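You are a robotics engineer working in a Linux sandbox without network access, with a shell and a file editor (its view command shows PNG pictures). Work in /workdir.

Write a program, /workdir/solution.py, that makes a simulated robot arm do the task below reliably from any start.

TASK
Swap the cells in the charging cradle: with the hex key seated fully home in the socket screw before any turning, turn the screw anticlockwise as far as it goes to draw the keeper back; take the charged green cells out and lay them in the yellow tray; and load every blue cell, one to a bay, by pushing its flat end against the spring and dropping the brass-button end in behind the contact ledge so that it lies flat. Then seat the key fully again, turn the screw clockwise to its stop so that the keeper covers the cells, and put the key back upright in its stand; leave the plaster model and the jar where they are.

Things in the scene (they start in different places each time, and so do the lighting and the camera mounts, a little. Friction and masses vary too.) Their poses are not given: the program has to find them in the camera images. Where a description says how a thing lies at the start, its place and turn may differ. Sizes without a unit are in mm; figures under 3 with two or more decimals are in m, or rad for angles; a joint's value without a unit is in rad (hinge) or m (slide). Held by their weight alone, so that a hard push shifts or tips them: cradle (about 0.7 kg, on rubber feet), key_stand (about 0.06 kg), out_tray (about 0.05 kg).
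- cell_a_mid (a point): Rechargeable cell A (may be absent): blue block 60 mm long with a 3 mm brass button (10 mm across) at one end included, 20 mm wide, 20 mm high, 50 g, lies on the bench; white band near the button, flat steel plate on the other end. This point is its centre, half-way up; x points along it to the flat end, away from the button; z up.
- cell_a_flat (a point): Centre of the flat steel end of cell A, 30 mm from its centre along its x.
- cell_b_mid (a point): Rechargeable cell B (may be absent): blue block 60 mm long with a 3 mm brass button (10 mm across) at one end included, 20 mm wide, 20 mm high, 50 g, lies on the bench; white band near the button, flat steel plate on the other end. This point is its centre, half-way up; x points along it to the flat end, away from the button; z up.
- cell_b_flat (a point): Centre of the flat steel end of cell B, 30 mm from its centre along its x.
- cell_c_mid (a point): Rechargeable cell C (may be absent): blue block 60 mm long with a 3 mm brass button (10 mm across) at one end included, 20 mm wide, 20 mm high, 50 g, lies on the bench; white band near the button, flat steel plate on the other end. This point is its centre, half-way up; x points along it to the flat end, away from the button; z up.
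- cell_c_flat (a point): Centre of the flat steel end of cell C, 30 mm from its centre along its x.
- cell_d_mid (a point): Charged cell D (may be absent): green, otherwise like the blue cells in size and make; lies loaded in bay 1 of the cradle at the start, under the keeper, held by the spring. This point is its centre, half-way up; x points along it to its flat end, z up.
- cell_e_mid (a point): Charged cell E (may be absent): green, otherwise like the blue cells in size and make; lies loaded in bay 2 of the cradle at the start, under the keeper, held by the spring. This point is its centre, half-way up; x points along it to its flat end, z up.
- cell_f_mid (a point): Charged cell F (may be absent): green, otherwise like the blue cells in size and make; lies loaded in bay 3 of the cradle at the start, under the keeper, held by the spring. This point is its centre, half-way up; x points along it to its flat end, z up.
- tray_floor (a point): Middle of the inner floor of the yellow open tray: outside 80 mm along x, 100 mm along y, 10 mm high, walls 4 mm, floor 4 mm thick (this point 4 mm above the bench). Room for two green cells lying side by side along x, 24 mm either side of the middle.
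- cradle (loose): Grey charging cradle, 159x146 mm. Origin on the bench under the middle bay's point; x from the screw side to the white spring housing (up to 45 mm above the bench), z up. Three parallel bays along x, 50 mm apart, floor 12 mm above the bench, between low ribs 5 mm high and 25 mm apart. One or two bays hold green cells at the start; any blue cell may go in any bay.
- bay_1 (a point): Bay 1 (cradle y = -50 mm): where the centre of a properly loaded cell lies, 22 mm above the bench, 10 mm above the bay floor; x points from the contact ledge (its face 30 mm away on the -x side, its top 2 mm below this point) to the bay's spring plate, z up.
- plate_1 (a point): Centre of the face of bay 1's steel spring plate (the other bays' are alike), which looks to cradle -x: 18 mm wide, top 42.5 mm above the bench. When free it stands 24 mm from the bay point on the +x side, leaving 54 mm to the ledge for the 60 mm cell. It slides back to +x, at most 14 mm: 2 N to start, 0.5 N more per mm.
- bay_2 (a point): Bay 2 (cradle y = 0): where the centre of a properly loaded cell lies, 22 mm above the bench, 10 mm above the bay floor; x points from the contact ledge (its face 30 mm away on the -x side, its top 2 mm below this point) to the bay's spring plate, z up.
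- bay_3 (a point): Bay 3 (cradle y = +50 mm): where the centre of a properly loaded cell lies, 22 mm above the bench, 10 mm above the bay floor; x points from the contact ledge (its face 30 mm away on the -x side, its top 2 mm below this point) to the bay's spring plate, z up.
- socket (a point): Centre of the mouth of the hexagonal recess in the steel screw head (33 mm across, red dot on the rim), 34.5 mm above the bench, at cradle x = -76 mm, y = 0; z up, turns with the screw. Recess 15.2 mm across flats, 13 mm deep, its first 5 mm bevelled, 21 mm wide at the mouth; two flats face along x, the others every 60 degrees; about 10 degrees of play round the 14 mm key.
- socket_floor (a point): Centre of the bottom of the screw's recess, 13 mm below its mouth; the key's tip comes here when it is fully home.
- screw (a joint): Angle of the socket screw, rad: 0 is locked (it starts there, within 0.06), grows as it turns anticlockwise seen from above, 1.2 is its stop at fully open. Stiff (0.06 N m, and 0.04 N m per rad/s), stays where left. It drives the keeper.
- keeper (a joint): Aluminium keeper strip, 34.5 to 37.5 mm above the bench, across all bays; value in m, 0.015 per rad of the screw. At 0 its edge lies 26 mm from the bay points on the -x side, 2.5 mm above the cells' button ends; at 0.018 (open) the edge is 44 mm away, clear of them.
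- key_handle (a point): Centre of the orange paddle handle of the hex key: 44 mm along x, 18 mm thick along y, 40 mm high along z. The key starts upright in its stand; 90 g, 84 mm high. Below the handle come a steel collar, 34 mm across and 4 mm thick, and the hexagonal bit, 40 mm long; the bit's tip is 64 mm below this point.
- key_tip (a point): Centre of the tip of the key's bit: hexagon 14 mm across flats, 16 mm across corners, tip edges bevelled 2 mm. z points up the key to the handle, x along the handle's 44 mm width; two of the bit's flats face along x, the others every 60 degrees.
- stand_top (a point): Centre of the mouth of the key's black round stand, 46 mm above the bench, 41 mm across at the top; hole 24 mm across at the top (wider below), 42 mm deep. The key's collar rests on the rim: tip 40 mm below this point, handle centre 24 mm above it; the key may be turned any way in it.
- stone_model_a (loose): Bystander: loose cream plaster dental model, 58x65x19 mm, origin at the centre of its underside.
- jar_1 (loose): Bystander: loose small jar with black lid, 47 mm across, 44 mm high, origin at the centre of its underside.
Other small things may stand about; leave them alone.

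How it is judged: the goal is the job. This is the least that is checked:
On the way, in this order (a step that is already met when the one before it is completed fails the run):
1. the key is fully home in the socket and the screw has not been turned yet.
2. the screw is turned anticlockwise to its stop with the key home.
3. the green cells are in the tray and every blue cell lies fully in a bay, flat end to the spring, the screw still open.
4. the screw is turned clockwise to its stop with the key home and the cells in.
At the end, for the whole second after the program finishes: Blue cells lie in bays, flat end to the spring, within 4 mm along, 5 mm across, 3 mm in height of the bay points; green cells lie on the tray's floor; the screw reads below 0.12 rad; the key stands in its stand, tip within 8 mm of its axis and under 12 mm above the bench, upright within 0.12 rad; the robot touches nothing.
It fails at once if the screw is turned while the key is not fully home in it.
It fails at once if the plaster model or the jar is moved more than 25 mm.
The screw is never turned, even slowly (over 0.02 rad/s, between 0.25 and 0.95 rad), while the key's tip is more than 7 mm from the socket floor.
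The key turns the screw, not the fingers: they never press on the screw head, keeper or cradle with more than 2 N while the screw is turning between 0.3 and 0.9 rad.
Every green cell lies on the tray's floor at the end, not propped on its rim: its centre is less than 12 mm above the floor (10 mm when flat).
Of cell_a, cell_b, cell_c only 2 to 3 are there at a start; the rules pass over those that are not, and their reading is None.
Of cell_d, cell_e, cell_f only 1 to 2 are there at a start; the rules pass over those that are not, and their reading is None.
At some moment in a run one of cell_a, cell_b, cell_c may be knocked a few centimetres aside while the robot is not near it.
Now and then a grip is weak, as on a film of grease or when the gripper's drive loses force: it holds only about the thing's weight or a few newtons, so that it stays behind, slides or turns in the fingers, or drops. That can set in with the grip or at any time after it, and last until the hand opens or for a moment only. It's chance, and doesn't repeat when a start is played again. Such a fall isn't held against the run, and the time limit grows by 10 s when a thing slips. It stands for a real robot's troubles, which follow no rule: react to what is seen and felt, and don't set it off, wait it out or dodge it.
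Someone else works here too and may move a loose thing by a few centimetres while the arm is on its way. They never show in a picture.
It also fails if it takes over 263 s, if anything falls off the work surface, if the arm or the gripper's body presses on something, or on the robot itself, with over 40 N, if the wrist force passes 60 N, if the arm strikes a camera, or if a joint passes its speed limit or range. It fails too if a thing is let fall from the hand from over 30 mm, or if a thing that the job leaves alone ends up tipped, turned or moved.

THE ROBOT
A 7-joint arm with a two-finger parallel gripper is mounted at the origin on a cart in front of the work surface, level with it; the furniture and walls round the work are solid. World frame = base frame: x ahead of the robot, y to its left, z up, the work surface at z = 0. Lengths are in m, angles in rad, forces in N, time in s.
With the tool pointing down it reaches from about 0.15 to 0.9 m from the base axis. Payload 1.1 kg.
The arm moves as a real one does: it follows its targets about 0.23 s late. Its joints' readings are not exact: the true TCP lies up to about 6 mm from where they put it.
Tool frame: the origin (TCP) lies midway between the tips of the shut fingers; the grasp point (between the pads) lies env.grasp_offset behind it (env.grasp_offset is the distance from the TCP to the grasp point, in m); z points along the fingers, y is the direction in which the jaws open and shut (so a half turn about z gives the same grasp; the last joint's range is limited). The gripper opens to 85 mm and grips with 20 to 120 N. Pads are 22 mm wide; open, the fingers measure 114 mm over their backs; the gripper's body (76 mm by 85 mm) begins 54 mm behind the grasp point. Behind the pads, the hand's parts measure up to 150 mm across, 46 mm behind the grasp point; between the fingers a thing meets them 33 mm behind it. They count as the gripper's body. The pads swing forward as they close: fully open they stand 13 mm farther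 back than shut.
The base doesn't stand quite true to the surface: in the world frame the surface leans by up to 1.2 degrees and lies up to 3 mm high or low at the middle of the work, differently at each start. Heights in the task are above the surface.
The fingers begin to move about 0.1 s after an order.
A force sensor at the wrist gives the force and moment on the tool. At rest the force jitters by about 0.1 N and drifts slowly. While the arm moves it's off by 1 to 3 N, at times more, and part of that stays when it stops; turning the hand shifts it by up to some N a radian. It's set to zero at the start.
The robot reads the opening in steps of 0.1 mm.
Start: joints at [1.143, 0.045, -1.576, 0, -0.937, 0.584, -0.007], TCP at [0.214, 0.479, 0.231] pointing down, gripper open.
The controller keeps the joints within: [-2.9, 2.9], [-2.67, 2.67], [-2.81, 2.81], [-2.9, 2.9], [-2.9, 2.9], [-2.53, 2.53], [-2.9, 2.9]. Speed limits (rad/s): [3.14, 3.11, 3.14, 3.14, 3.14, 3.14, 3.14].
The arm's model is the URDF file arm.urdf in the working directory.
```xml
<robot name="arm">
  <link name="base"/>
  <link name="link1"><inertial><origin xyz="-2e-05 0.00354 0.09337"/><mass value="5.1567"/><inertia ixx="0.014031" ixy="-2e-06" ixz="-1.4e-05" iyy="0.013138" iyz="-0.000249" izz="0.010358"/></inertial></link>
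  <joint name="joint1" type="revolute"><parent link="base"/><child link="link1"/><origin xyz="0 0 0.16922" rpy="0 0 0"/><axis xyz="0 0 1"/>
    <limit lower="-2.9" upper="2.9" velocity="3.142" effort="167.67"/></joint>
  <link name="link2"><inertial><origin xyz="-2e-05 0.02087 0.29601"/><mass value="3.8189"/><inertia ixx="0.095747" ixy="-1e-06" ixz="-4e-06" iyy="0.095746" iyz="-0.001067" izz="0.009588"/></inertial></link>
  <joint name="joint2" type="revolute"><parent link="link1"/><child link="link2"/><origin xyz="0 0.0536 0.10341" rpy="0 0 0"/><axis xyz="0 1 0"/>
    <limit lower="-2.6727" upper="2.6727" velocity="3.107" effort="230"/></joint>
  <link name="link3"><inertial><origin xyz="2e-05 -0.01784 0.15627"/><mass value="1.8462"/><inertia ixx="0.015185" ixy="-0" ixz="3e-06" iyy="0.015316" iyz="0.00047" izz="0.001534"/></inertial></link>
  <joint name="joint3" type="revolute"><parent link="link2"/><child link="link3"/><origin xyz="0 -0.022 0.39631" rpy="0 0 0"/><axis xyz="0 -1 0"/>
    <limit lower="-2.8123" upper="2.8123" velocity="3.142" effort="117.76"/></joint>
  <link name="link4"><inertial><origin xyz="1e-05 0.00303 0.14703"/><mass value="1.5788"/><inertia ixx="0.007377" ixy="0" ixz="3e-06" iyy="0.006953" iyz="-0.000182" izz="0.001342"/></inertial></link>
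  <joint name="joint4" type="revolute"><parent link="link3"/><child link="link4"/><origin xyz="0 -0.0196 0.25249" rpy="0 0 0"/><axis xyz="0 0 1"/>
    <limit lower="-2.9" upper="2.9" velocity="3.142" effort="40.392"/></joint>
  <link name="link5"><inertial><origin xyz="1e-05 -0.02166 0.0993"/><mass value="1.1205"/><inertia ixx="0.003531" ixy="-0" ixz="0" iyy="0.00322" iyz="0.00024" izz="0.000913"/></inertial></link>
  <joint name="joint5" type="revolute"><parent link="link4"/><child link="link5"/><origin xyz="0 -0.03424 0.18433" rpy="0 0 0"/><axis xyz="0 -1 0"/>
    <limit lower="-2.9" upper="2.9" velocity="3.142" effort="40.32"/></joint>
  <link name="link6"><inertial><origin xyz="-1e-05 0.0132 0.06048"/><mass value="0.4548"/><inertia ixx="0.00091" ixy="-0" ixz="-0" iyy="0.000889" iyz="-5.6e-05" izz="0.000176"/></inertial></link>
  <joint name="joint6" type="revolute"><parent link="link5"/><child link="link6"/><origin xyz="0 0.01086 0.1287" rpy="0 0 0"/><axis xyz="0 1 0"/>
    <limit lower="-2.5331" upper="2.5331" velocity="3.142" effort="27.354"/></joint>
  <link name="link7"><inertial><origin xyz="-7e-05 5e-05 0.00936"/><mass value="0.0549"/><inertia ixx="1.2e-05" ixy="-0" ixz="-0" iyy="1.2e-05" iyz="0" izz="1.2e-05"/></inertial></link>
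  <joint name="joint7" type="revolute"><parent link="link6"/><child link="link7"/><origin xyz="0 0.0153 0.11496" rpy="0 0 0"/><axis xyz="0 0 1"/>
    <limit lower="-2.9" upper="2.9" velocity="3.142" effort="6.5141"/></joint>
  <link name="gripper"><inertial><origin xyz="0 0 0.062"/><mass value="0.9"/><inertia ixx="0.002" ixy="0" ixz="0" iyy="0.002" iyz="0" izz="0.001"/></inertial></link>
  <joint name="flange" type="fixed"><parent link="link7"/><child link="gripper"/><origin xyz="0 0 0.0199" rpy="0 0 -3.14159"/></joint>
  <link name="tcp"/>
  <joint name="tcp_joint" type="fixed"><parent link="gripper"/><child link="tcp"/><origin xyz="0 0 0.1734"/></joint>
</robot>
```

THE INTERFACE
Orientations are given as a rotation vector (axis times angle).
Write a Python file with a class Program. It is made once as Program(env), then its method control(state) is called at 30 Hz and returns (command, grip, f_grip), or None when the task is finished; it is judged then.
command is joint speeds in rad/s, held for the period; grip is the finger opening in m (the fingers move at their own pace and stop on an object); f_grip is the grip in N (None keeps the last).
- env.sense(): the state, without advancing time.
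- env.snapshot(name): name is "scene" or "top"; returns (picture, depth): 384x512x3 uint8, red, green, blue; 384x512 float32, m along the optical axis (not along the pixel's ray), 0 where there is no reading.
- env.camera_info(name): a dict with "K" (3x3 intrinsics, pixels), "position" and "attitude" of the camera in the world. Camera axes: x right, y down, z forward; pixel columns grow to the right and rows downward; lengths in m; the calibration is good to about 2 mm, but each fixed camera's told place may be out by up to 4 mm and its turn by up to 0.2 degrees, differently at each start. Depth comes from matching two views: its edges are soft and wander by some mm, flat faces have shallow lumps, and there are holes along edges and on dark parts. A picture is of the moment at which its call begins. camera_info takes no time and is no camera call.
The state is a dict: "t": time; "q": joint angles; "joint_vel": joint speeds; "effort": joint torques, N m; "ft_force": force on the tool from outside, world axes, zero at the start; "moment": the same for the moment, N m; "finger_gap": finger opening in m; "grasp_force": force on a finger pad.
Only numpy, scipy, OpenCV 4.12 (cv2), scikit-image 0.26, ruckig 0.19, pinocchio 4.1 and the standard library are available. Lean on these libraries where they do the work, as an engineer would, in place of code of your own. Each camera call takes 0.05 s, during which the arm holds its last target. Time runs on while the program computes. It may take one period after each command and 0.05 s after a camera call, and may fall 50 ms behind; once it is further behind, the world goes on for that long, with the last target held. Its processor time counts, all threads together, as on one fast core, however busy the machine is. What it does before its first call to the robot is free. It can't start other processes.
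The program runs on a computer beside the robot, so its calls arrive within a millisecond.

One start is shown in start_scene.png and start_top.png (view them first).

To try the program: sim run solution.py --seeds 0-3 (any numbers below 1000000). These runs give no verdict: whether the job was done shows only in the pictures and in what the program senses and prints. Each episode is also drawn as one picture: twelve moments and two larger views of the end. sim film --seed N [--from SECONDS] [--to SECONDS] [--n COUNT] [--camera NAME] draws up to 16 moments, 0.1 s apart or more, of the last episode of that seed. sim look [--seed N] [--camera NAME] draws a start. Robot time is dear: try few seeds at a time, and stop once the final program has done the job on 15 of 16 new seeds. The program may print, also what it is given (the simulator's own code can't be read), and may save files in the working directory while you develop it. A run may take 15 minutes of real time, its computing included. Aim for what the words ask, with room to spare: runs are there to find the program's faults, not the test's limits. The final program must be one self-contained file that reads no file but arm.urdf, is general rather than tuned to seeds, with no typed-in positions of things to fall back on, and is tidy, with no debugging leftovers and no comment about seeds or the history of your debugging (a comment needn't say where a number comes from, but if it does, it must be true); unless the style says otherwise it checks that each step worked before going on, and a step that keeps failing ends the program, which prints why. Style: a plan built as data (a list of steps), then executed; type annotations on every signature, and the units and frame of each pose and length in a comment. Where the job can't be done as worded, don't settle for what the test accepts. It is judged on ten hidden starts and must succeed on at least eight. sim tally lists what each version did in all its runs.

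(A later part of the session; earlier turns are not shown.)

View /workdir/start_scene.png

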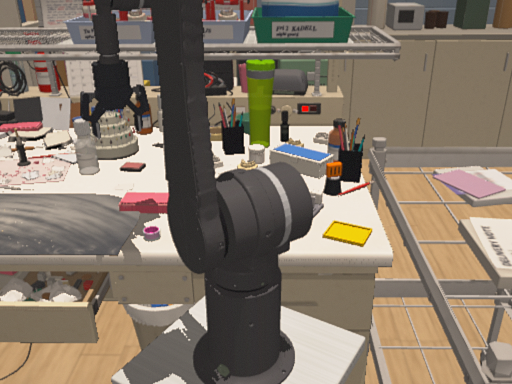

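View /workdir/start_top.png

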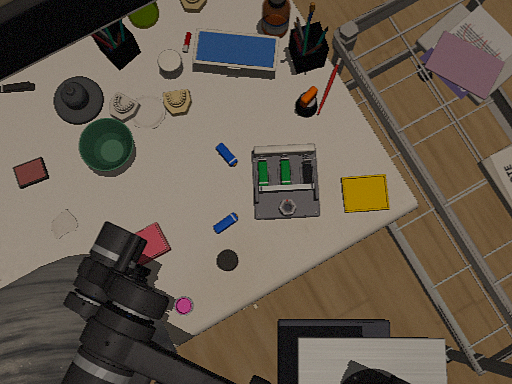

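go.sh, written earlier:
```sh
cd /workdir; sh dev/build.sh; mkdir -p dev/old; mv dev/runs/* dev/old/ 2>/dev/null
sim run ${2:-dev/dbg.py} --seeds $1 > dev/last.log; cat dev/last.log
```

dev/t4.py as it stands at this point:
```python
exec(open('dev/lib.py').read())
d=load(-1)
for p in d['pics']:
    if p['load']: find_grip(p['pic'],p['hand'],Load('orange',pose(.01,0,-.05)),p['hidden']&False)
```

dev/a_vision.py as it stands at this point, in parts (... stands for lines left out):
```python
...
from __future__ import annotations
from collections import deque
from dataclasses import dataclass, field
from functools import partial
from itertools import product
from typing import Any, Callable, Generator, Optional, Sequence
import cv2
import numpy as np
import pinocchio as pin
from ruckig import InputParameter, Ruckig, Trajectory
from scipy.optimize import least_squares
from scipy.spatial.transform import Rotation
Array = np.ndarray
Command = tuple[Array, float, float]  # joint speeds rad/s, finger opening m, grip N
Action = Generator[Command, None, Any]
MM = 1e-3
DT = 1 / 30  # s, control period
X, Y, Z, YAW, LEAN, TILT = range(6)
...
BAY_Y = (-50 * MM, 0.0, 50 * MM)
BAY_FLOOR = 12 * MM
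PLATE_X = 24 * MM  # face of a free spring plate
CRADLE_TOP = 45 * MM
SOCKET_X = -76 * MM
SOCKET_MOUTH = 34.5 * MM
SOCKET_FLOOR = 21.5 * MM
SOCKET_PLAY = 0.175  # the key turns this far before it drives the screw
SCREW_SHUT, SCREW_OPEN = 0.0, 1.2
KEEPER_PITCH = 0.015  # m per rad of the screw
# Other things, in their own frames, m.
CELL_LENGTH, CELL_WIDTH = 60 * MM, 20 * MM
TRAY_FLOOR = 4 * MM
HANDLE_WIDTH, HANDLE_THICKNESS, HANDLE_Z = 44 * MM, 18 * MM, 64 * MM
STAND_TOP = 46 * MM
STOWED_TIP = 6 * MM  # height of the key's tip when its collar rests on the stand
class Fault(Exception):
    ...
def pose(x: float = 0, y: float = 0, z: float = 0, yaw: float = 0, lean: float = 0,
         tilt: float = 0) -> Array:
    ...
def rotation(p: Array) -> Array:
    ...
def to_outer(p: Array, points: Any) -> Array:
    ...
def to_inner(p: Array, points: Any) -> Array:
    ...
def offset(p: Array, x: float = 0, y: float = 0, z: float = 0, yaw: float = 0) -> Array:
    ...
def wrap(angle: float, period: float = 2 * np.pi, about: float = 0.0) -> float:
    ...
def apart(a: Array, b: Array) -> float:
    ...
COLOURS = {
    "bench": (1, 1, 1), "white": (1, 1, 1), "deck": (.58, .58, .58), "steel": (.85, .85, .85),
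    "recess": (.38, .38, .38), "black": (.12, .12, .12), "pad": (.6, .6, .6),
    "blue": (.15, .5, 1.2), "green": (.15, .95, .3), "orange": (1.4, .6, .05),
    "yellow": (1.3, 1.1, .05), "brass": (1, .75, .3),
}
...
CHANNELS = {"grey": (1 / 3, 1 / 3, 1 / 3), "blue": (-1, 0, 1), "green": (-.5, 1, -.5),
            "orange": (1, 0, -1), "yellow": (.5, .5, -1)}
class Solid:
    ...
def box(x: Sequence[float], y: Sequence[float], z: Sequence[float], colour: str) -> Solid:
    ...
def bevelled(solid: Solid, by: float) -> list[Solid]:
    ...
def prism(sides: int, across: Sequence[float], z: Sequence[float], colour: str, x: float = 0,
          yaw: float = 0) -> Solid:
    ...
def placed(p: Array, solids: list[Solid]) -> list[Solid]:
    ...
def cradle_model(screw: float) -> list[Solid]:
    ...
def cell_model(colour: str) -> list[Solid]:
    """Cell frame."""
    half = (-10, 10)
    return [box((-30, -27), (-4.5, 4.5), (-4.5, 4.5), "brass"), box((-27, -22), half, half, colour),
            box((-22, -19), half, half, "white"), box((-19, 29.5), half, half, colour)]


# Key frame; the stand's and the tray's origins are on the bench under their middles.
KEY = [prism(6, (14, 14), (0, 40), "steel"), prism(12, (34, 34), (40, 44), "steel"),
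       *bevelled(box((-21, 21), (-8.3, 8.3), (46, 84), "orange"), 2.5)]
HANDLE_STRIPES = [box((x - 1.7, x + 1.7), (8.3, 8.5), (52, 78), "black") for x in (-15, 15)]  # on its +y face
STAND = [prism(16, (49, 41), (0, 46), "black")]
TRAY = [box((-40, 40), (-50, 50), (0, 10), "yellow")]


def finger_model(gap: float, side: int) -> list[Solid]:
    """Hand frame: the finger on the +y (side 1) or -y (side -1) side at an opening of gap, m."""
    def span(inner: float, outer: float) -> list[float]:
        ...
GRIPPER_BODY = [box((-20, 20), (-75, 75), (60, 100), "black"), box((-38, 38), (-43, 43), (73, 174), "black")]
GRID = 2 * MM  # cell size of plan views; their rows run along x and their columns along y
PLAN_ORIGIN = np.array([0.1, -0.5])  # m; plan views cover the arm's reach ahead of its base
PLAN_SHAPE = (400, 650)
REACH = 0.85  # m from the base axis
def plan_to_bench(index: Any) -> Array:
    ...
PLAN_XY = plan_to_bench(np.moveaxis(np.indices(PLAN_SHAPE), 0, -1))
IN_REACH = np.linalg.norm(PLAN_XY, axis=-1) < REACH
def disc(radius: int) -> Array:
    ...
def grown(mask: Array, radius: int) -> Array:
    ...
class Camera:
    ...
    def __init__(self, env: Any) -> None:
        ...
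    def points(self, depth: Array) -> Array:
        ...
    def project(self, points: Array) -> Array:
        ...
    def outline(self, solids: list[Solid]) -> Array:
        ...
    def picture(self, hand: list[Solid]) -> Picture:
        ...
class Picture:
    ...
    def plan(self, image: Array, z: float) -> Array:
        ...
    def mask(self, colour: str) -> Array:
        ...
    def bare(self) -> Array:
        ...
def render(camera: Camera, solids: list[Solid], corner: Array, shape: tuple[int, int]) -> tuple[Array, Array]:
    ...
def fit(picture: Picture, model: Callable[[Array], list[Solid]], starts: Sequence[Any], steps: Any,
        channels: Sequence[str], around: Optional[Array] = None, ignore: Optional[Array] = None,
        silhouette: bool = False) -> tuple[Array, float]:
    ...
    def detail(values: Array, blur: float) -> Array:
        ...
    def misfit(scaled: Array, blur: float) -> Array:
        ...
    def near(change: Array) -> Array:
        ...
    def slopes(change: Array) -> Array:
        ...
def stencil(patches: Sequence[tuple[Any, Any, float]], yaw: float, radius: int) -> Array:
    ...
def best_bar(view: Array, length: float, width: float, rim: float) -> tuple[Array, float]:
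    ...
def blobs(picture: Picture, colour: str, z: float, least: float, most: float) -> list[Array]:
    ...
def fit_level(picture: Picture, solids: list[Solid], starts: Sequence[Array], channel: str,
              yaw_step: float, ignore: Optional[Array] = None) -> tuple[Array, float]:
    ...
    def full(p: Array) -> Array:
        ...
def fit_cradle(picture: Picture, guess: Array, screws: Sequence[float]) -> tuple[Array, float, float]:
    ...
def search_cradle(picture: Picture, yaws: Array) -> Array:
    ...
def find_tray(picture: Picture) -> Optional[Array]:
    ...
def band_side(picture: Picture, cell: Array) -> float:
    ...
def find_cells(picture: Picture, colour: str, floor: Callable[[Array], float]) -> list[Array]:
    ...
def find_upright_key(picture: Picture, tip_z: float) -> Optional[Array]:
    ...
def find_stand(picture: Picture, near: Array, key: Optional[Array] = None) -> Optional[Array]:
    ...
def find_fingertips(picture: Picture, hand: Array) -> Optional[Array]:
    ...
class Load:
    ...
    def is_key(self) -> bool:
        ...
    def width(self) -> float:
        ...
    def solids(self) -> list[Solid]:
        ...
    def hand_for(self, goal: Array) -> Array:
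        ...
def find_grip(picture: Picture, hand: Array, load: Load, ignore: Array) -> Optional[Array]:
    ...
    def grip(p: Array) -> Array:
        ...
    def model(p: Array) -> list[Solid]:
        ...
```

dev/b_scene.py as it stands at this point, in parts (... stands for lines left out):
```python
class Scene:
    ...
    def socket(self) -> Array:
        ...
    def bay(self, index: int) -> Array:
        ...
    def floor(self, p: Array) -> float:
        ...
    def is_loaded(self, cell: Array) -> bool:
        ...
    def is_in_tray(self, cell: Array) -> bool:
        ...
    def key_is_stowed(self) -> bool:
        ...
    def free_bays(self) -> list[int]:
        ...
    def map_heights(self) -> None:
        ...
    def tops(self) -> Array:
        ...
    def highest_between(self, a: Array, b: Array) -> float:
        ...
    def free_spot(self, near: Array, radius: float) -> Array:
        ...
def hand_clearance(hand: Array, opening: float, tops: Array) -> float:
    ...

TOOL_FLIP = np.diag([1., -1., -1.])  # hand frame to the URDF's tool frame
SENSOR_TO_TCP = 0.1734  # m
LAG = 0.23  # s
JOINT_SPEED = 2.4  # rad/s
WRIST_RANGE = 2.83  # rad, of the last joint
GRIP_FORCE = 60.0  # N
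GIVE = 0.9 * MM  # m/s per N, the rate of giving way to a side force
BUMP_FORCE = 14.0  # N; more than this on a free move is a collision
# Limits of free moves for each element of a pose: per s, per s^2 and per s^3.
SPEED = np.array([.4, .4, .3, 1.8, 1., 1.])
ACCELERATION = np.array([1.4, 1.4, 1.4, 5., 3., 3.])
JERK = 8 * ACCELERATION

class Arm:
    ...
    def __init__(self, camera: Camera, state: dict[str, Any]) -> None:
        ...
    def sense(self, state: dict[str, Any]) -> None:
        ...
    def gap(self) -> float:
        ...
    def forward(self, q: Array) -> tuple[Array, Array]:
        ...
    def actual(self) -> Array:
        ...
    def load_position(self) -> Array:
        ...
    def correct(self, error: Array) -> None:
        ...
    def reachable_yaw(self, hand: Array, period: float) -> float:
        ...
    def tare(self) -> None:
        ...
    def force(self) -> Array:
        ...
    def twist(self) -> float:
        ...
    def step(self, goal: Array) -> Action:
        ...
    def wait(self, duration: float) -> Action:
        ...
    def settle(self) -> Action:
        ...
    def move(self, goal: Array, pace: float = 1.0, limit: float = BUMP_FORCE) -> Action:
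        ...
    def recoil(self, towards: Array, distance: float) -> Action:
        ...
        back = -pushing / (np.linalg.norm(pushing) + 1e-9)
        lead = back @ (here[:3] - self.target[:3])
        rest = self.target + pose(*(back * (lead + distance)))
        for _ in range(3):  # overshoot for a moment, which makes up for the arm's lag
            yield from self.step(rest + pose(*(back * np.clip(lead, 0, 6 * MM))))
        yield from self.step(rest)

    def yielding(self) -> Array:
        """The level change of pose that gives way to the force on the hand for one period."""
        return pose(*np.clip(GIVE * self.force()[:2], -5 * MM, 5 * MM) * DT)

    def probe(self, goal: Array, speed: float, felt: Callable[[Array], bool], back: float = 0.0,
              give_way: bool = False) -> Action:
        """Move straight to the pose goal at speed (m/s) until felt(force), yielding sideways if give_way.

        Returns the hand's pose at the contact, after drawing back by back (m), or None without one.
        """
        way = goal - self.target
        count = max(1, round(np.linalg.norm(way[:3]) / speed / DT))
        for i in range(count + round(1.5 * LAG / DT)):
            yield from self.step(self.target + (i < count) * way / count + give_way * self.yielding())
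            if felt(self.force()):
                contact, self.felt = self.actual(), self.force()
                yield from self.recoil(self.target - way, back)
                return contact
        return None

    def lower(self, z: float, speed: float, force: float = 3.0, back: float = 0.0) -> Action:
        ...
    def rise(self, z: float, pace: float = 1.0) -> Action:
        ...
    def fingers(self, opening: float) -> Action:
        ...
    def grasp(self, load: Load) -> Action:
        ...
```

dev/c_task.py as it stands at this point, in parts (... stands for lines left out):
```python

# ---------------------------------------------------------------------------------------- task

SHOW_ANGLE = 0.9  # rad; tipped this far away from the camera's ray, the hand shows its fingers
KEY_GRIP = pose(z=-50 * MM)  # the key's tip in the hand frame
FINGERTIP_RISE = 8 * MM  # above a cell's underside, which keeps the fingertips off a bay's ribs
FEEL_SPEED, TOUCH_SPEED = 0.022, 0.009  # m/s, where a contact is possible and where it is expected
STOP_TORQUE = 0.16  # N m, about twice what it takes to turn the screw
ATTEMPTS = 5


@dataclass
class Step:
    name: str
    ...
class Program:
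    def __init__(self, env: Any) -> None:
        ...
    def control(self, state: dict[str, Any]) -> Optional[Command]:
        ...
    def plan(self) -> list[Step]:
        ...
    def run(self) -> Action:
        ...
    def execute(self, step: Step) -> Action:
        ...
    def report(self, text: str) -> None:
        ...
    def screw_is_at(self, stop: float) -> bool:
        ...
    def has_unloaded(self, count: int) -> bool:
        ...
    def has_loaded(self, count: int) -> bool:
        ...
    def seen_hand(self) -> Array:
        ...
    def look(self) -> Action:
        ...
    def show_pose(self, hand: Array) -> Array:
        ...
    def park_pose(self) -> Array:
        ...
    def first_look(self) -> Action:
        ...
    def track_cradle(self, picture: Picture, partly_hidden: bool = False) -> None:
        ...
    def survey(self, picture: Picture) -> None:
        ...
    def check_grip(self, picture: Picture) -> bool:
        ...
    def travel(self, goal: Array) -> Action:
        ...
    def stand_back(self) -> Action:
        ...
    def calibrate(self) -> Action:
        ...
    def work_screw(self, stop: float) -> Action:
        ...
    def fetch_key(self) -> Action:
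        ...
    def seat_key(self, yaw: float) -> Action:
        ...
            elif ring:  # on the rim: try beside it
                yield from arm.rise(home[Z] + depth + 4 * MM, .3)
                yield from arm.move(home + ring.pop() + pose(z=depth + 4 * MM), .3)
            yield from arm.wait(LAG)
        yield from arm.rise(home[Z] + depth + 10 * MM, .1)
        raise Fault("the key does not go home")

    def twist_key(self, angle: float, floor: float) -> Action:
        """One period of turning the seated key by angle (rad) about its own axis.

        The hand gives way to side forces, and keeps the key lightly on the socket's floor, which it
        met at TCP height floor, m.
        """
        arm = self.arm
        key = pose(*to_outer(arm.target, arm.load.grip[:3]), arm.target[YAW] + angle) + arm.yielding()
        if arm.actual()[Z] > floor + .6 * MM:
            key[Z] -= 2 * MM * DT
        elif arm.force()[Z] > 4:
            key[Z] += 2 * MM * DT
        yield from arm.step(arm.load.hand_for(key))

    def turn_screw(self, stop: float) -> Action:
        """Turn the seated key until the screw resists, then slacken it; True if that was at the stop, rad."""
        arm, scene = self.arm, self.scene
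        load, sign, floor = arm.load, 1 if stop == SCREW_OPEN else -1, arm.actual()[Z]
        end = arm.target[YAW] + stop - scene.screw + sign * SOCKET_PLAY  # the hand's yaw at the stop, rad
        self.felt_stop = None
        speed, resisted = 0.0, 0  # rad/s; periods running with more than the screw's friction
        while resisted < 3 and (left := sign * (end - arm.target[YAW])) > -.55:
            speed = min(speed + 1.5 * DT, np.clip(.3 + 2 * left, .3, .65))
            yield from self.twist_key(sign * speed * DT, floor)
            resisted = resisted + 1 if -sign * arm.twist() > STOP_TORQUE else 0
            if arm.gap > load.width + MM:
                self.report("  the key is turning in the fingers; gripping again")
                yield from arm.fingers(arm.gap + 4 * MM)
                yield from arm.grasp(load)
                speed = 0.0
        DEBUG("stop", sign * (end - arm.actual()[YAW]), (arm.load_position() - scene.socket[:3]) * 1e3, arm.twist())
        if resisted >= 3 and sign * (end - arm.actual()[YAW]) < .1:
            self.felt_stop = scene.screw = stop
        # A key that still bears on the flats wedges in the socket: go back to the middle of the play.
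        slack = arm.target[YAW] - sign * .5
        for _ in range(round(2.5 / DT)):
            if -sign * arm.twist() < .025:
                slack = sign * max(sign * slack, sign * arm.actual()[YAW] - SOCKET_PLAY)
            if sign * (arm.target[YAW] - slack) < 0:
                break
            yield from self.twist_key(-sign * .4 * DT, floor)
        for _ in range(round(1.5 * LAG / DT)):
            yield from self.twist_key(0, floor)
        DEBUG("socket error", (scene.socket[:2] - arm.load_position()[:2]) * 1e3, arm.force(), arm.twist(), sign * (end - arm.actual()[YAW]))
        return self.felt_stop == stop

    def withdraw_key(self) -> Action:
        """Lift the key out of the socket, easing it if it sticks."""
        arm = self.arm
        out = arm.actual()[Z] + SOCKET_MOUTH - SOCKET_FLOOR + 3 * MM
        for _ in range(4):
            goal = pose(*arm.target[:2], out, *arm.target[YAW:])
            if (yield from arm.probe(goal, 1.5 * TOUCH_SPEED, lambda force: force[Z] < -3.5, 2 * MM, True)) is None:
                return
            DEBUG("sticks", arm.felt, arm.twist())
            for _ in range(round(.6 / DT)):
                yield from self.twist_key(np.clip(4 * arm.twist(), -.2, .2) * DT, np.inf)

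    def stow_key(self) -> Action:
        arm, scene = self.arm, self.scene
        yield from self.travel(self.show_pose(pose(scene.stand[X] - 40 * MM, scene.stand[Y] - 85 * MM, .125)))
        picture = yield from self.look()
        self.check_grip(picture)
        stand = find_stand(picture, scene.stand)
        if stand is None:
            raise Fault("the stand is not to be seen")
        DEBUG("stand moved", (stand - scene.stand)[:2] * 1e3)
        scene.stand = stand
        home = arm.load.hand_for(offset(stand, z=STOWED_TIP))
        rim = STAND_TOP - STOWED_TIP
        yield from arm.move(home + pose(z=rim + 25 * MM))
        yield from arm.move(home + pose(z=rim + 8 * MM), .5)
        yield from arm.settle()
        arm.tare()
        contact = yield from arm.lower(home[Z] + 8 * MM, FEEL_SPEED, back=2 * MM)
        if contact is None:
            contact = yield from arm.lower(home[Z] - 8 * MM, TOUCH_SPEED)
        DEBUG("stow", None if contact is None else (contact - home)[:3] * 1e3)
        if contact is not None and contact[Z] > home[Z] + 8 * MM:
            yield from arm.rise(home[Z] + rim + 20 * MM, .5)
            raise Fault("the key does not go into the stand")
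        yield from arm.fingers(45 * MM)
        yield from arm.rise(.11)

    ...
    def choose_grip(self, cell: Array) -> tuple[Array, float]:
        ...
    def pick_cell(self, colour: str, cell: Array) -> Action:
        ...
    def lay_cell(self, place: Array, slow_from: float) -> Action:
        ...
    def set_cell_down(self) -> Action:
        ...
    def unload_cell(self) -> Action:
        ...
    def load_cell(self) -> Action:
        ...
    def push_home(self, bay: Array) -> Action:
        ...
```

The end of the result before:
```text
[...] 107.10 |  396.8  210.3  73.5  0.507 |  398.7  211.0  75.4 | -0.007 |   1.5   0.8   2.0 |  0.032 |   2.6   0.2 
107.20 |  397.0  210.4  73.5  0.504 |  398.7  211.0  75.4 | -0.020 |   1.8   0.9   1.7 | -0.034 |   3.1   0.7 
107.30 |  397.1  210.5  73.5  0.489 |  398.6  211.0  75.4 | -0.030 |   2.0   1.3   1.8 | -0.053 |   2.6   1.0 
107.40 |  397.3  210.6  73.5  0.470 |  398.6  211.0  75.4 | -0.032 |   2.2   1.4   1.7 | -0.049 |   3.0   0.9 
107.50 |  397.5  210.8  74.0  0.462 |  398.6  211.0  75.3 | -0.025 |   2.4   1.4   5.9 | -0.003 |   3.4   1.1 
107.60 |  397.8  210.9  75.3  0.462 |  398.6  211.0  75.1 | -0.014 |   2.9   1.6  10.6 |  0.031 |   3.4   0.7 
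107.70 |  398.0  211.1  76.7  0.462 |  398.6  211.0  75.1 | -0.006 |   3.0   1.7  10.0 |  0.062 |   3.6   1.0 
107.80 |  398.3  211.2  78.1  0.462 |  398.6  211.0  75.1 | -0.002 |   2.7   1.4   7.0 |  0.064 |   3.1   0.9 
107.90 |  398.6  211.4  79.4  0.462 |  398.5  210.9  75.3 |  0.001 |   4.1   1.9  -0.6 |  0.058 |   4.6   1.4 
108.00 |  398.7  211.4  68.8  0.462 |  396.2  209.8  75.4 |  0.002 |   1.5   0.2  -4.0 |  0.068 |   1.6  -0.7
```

```bash
cd /workdir; cat > dev/t4.py <<'E'
exec(open('dev/lib.py').read())
d=load(-1);ims=[]
for p in d['pics']:
    if p['load']:
        L=Load('orange',KEY_GRIP);h=p['hand']
        ims.append(overlay(p['pic'],placed(h,placed(L.grip,L.solids[:3]+HANDLE_STRIPES)+finger_model(p['gap'],1)),to_outer(h,(0,0,-.005)),470,10,'%.1f'%p['t']))
        q=Picture(p['pic'].camera,np.repeat((p['pic'].rgb@[1,0,-1])[...,None],3,-1).clip(0)**2/1.5,0,0)
        ims.append(overlay(q,[],to_outer(h,(0,0,-.005)),470,10))
sheet(ims[:16],4)
E
python dev/t4.py
```

View /workdir/pics/a.png

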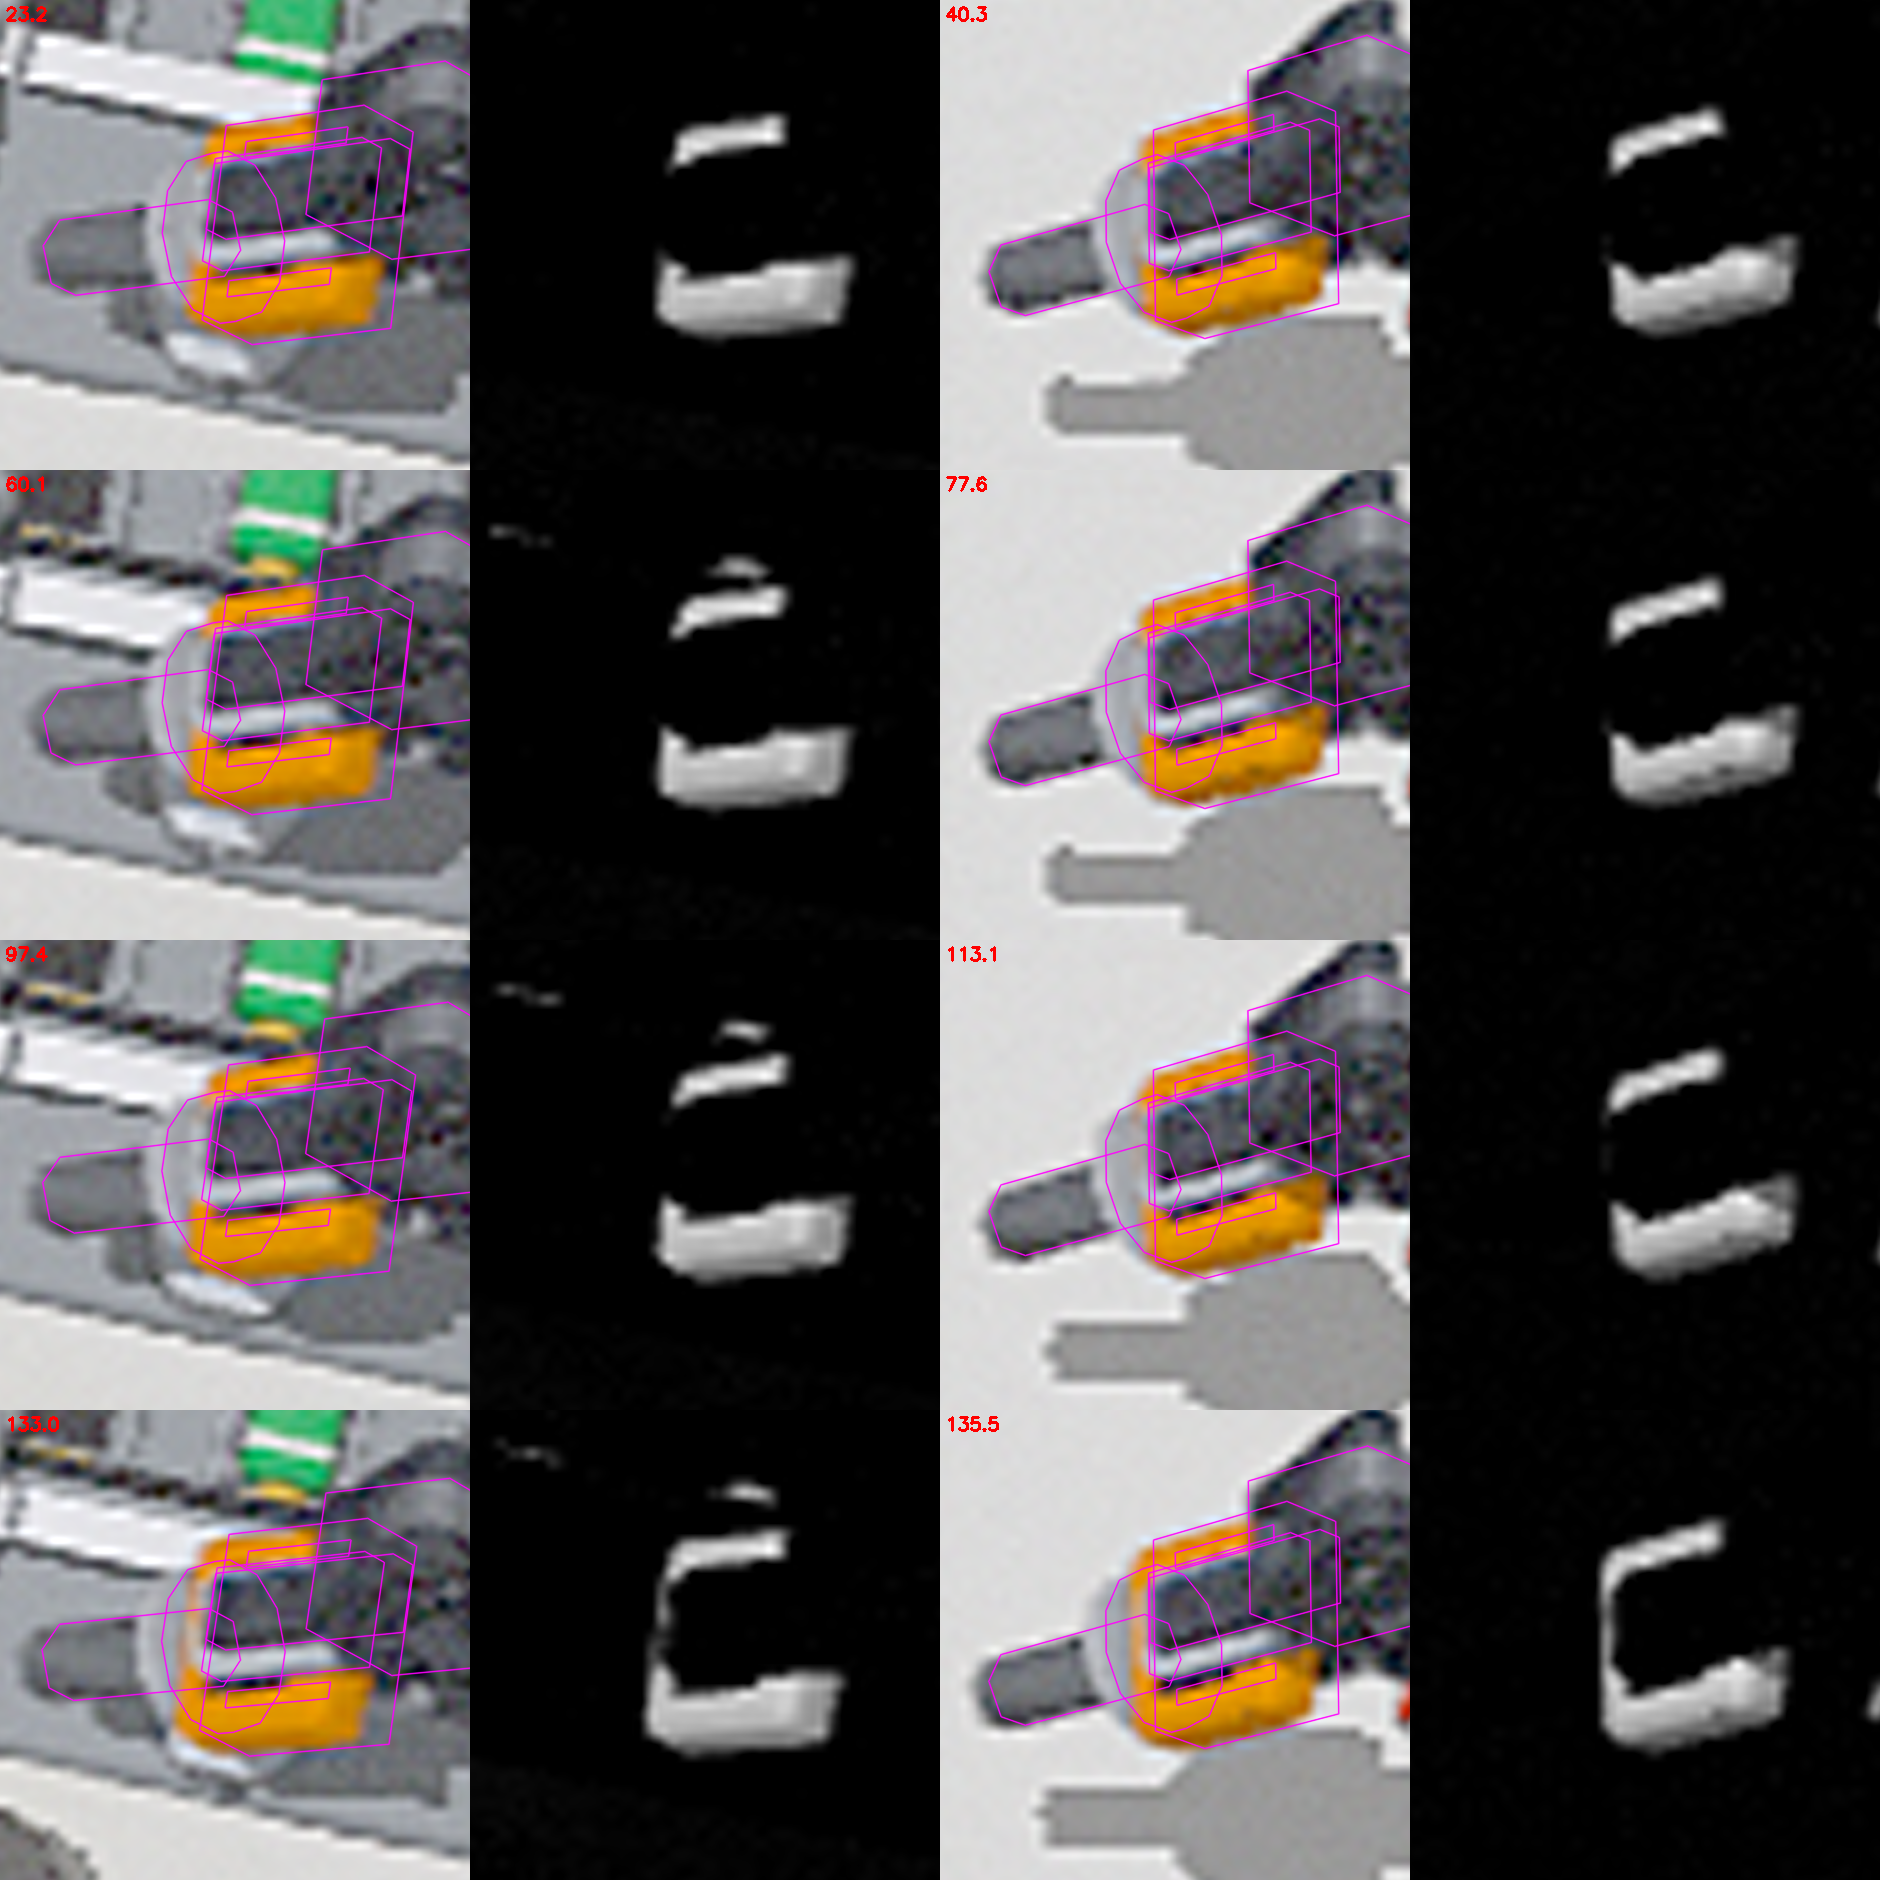

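```bash
cd /workdir; python - <<'E'
s=open('dev/a_vision.py').read()
s=s.replace('box((x - 1.7, x + 1.7), (8.3, 8.5), (52, 78), "black") for x in (-15, 15)','box((x - 1.7, x + 1.7), (8.3, 8.5), (51, 76), "black") for x in (-11, 0, 11)').replace("(-8.3, 8.3), (46, 84)","(-8.3, 8.3), (44.5, 84)")
s=s.replace("SOCKET_PLAY = 0.175  # the key turns this far before it drives the screw","SOCKET_PLAY = 0.3  # the key leads the screw that it drives by this: the play, and the give of the flats")
open('dev/a_vision.py','w').write(s)

s=open('dev/b_scene.py').read()
a=s.index('    def yielding(');b=s.index('    def probe(')
s=s[:a]+'''    def yielding(self) -> Array:
        """The level change of pose, for one period, that makes the hand give way to a side force."""
        aside = self.force()[:2]
        if np.hypot(*aside) < .6:
            return pose()
        return pose(*(self.actual()[:2] + GIVE * aside - self.target[:2]) * DT / LAG)

'''+s[b:]
s=s.replace("GIVE = 0.9 * MM  # m/s per N, the rate of giving way to a side force","GIVE = 0.55 * MM  # m per N by which the target gives way to a side force")
open('dev/b_scene.py','w').write(s)

s=open('dev/c_task.py').read()
a=s.index('    def twist_key(');b=s.index('    def stow_key(')
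s=s[:a]+'''    def twist_key(self, angle: float, floor: float) -> Action:
        """One period of turning the seated key by angle (rad) about its own axis.

        The hand gives way to side forces, and presses the key lightly on the socket's floor, which
        it met at TCP height floor, m.
        """
        arm = self.arm
        key = pose(*to_outer(arm.target, arm.load.grip[:3]), arm.target[YAW] + angle) + arm.yielding()
        hand = arm.load.hand_for(key)
        height = floor + np.clip(.2 * (arm.force()[Z] - SEAT_FORCE), -1, 2) * MM
        hand[Z] += .25 * (height - hand[Z])
        yield from arm.step(hand)

    def turn_screw(self, stop: float) -> Action:
        """Turn the seated key until the screw meets the stop (rad), then slacken it; True if the stop was felt.

        The flats carry less than twice the screw's friction before the key rides over them and
        wedges, so the stop is told by a small rise of the torque, and the travel past it is bounded.
        """
        arm, scene = self.arm, self.scene
        load, sign, floor = arm.load, 1 if stop == SCREW_OPEN else -1, arm.actual()[Z]
        square = arm.target[YAW] + stop - scene.screw  # rad, yaw of a key square in the screw at its stop
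        self.felt_stop = None
        speed = 0.0  # rad/s
        running: list[float] = []  # N m, torques while the screw turns slowly and freely
        recent: deque[float] = deque(maxlen=5)
        while (left := sign * (square - arm.actual()[YAW]) + SOCKET_PLAY) > -.14:
            speed = min(speed + 1.5 * DT, .5 if left > .4 else .2)
            yield from self.twist_key(sign * speed * DT, floor)
            recent.append(-sign * arm.twist())
            if .08 < left < .25:
                running.append(recent[-1])
            if left < .08 and np.mean(recent) > max(np.mean(running or [0]), .055) + STOP_RISE:
                self.felt_stop = scene.screw = stop
                break
            if np.mean(recent) > .25:
                break
            if arm.gap > load.width + MM:
                self.report("  the key is turning in the fingers; gripping again")
                yield from arm.fingers(arm.gap + 4 * MM)
                yield from arm.grasp(load)
                speed = 0.0
        DEBUG("stop", left, np.mean(running or [0]), np.mean(recent), (arm.load_position() - scene.socket[:3]) * 1e3)
        slack = arm.actual()[YAW] - sign * (SOCKET_PLAY - min(left, 0))
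        while sign * (arm.target[YAW] - slack) > 0:
            yield from self.twist_key(-sign * .4 * DT, floor)
        for _ in range(round(1.5 * LAG / DT)):
            yield from self.twist_key(0, floor)
        DEBUG("socket error", (scene.socket[:2] - arm.load_position()[:2]) * 1e3, arm.force(), arm.twist())
        return self.felt_stop == stop

    def withdraw_key(self) -> Action:
        """Lift the key out of the socket, giving way sideways so that it does not take the cradle along."""
        arm = self.arm
        yield from arm.probe(arm.target + pose(z=SOCKET_MOUTH - SOCKET_FLOOR + 4 * MM), FEEL_SPEED,
                             lambda force: force[Z] < -BUMP_FORCE, give_way=True)
        DEBUG("out", arm.force())

'''+s[b:]
s=s.replace("STOP_TORQUE = 0.16  # N m, about twice what it takes to turn the screw","SEAT_FORCE = 5.0  # N, presses the key home while it turns\nSTOP_RISE = 0.022  # N m more than the running torque shows that the screw is at its stop")
open('dev/c_task.py','w').write(s)
E
cat > dev/t7.py <<'E'
exec(open('dev/lib.py').read())
d=load(-1)
for p in d['pics']:
    if p['load']: find_grip(p['pic'],p['hand'],Load('orange',KEY_GRIP),p['hidden']&False)
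E
python dev/t7.py; sh dev/go.sh 0; grep -v -E '\.[0-9] (blue|green) \[' dev/runs/*.txt
```

```text
     grip orange [-0.1784 -1.9626 -0.02  ] 0.8641
     grip orange [-0.5051 -1.1015  0.0008] 0.8646
     grip orange [-0.2203 -1.8577 -0.0119] 0.8303
     grip orange [-0.6672 -1.0446 -0.006 ] 0.865
     grip orange [-0.1735 -1.7255  0.0157] 0.8233
     grip orange [-0.7672 -1.0219  0.0131] 0.8401
     grip orange [-0.8235 -5.0884 -0.0134] 0.7996
     grip orange [-1.2719 -3.5995 -0.0209] 0.8439
     grip orange [-1.1259 -1.8781 -0.0314] 0.7933
     grip orange [-1.656  -0.8364 -0.0128] 0.8004
seed 0: ran (70.12 s, 5.2 s of it while the program computed)
  peaks (forces smoothed over 0.04 s; joint_speed as a share of its limit): {'wrist_N': 19.39, 'joint_speed': 0.46}; upsets: ['cell_a knocked at 46.3 s']
  printed:
    dev/runs/1799223981187
       1.5 s  match the arm to the camera
      13.2 s  open the keeper
      46.7 s  lay green cell 1 in the tray
      60.9 s  lay green cell 1 in the tray
      60.9 s    a green cell or the tray is not to be seen
      62.9 s  lay green cell 1 in the tray
      62.9 s    a green cell or the tray is not to be seen
      64.6 s  lay green cell 1 in the tray
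      64.6 s    a green cell or the tray is not to be seen
      66.3 s  lay green cell 1 in the tray
      66.3 s    a green cell or the tray is not to be seen
      68.0 s  stopped: could not lay green cell 1 in the tray in 5 attempts; last: a green cell or the tray is not to be seen
seed 0 drawn, picture: /workdir/pics/film_15_0.png
1 run
        1.5 cradle [0.0041, 0.0011] -0.0 -0.0019 0.8224
        1.5 key [0.6738, 0.2566, 0.006, 0.0099, 0.0, 0.0] 0.9694
        1.5 stand [0.6735, 0.2561] 0.7355 0.9798
        1.5 survey [[1.8467, 0.4872]] []
1.5 match the arm to the camera
        10.3 tips [0.0019, -0.0015] 0.9367
        10.3 tips [0.0019, -0.0015] 0.9511
        10.3 shift [0.384, 0.314, 0.0, 0.0, 0.0, 0.0] [1.882, -1.4663, 7.9069]
        13.2 cradle [0.002, 0.0005] -0.0 -0.0004 0.8229
        13.2 key [0.6737, 0.2566, 0.006, 0.0114, 0.0, 0.0] 0.9687
        13.2 stand [0.6733, 0.2561] 0.7408 0.9817
        13.2 survey [[2.0326, 0.4579]] []
13.2 open the keeper
        16.0 key [0.674, 0.2566, 0.006, 0.0155, 0.0, 0.0] 0.9636
        20.1 grasp 17.228 58.9113 [-0.6166, 0.0408, 3.8024]
        23.3 grip orange [-0.5683, -1.172, -0.0204] 0.8589
        23.3 cradle [-0.0418, -0.1399] 0.0027 -0.0078 0.8246
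        28.4 peck [0.67, 0.1946, 2.0067] [-1.295, -0.9755, 8.5558]
        32.8 stop -0.0202 0.0497 0.0815 [1.6823, -0.8844, 2.0277]
        34.0 socket error [-1.9773, 0.7115] [-1.3389, -0.198, 5.5447] 0.0196
        35.1 out [-0.0301, 0.2129, -0.3361]
        37.5 grip orange [-0.9944, 0.1572, -0.0263] 0.822
        37.5 stand [0.6731, 0.2561] 0.7871 0.8968
        37.5 stand moved [-0.134, 0.0738]
        43.3 stow [0.6021, 0.1016, 0.0362]
        46.7 cradle [0.1792, 0.0553] 0.0005 1.2087 0.8215
        46.7 key [0.6732, 0.2562, 0.006, 0.0032, 0.0, 0.0] 0.9762
        46.7 stand [0.6734, 0.256] 0.7368 0.9687
        46.7 survey [[0.6603, 0.3549]] []
46.7 lay green cell 1 in the tray
        46.7 choose 6.0 [0.0, 0.0, 0.002, 0.0, 0.0, 0.0] 0.042
        51.9 grasp 18.25 60.6509 [-4.1843, -4.185, 16.1581]
        57.8 lay [0.6909, -0.3372, 0.4629]
        60.9 cradle [3.0194, -0.7142] 0.0038 1.1807 0.8324
        60.9 cradle again [3.0474, -0.7456] 0.003 1.187 0.8332
        60.9 key [0.6731, 0.2562, 0.006, 0.0056, 0.0, 0.0] 0.9762
        60.9 stand [0.6735, 0.256] 0.7341 0.9707
        60.9 survey [] []
60.9 lay green cell 1 in the tray
60.9   a green cell or the tray is not to be seen
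        62.9 cradle [0.0, 0.0] 0.0 1.2 0.8334
        62.9 key [0.6732, 0.2562, 0.006, 0.0044, 0.0, 0.0] 0.9708
        62.9 stand [0.6735, 0.256] 0.7351 0.972
        62.9 survey [] []
62.9 lay green cell 1 in the tray
62.9   a green cell or the tray is not to be seen
        64.6 cradle [0.0, 0.0] 0.0 1.2 0.8329
        64.6 key [0.673, 0.2562, 0.006, 0.0049, 0.0, 0.0] 0.9663
        64.6 stand [0.6735, 0.256] 0.7315 0.9708
        64.6 survey [] []
64.6 lay green cell 1 in the tray
64.6   a green cell or the tray is not to be seen
        66.3 cradle [0.0, 0.0] 0.0 1.2 0.8339
        66.3 key [0.6729, 0.2562, 0.006, 0.006, 0.0, 0.0] 0.9666
        66.3 stand [0.6735, 0.256] 0.7384 0.9704
        66.3 survey [] []
66.3 lay green cell 1 in the tray
66.3   a green cell or the tray is not to be seen
        68.0 cradle [0.0, 0.0] 0.0 1.2 0.8333
        68.0 key [0.6729, 0.2562, 0.006, 0.0042, 0.0, 0.0] 0.9682
        68.0 stand [0.6736, 0.256] 0.7364 0.9716
        68.0 survey [] []
68.0 stopped: could not lay green cell 1 in the tray in 5 attempts; last: a green cell or the tray is not to be seen
```

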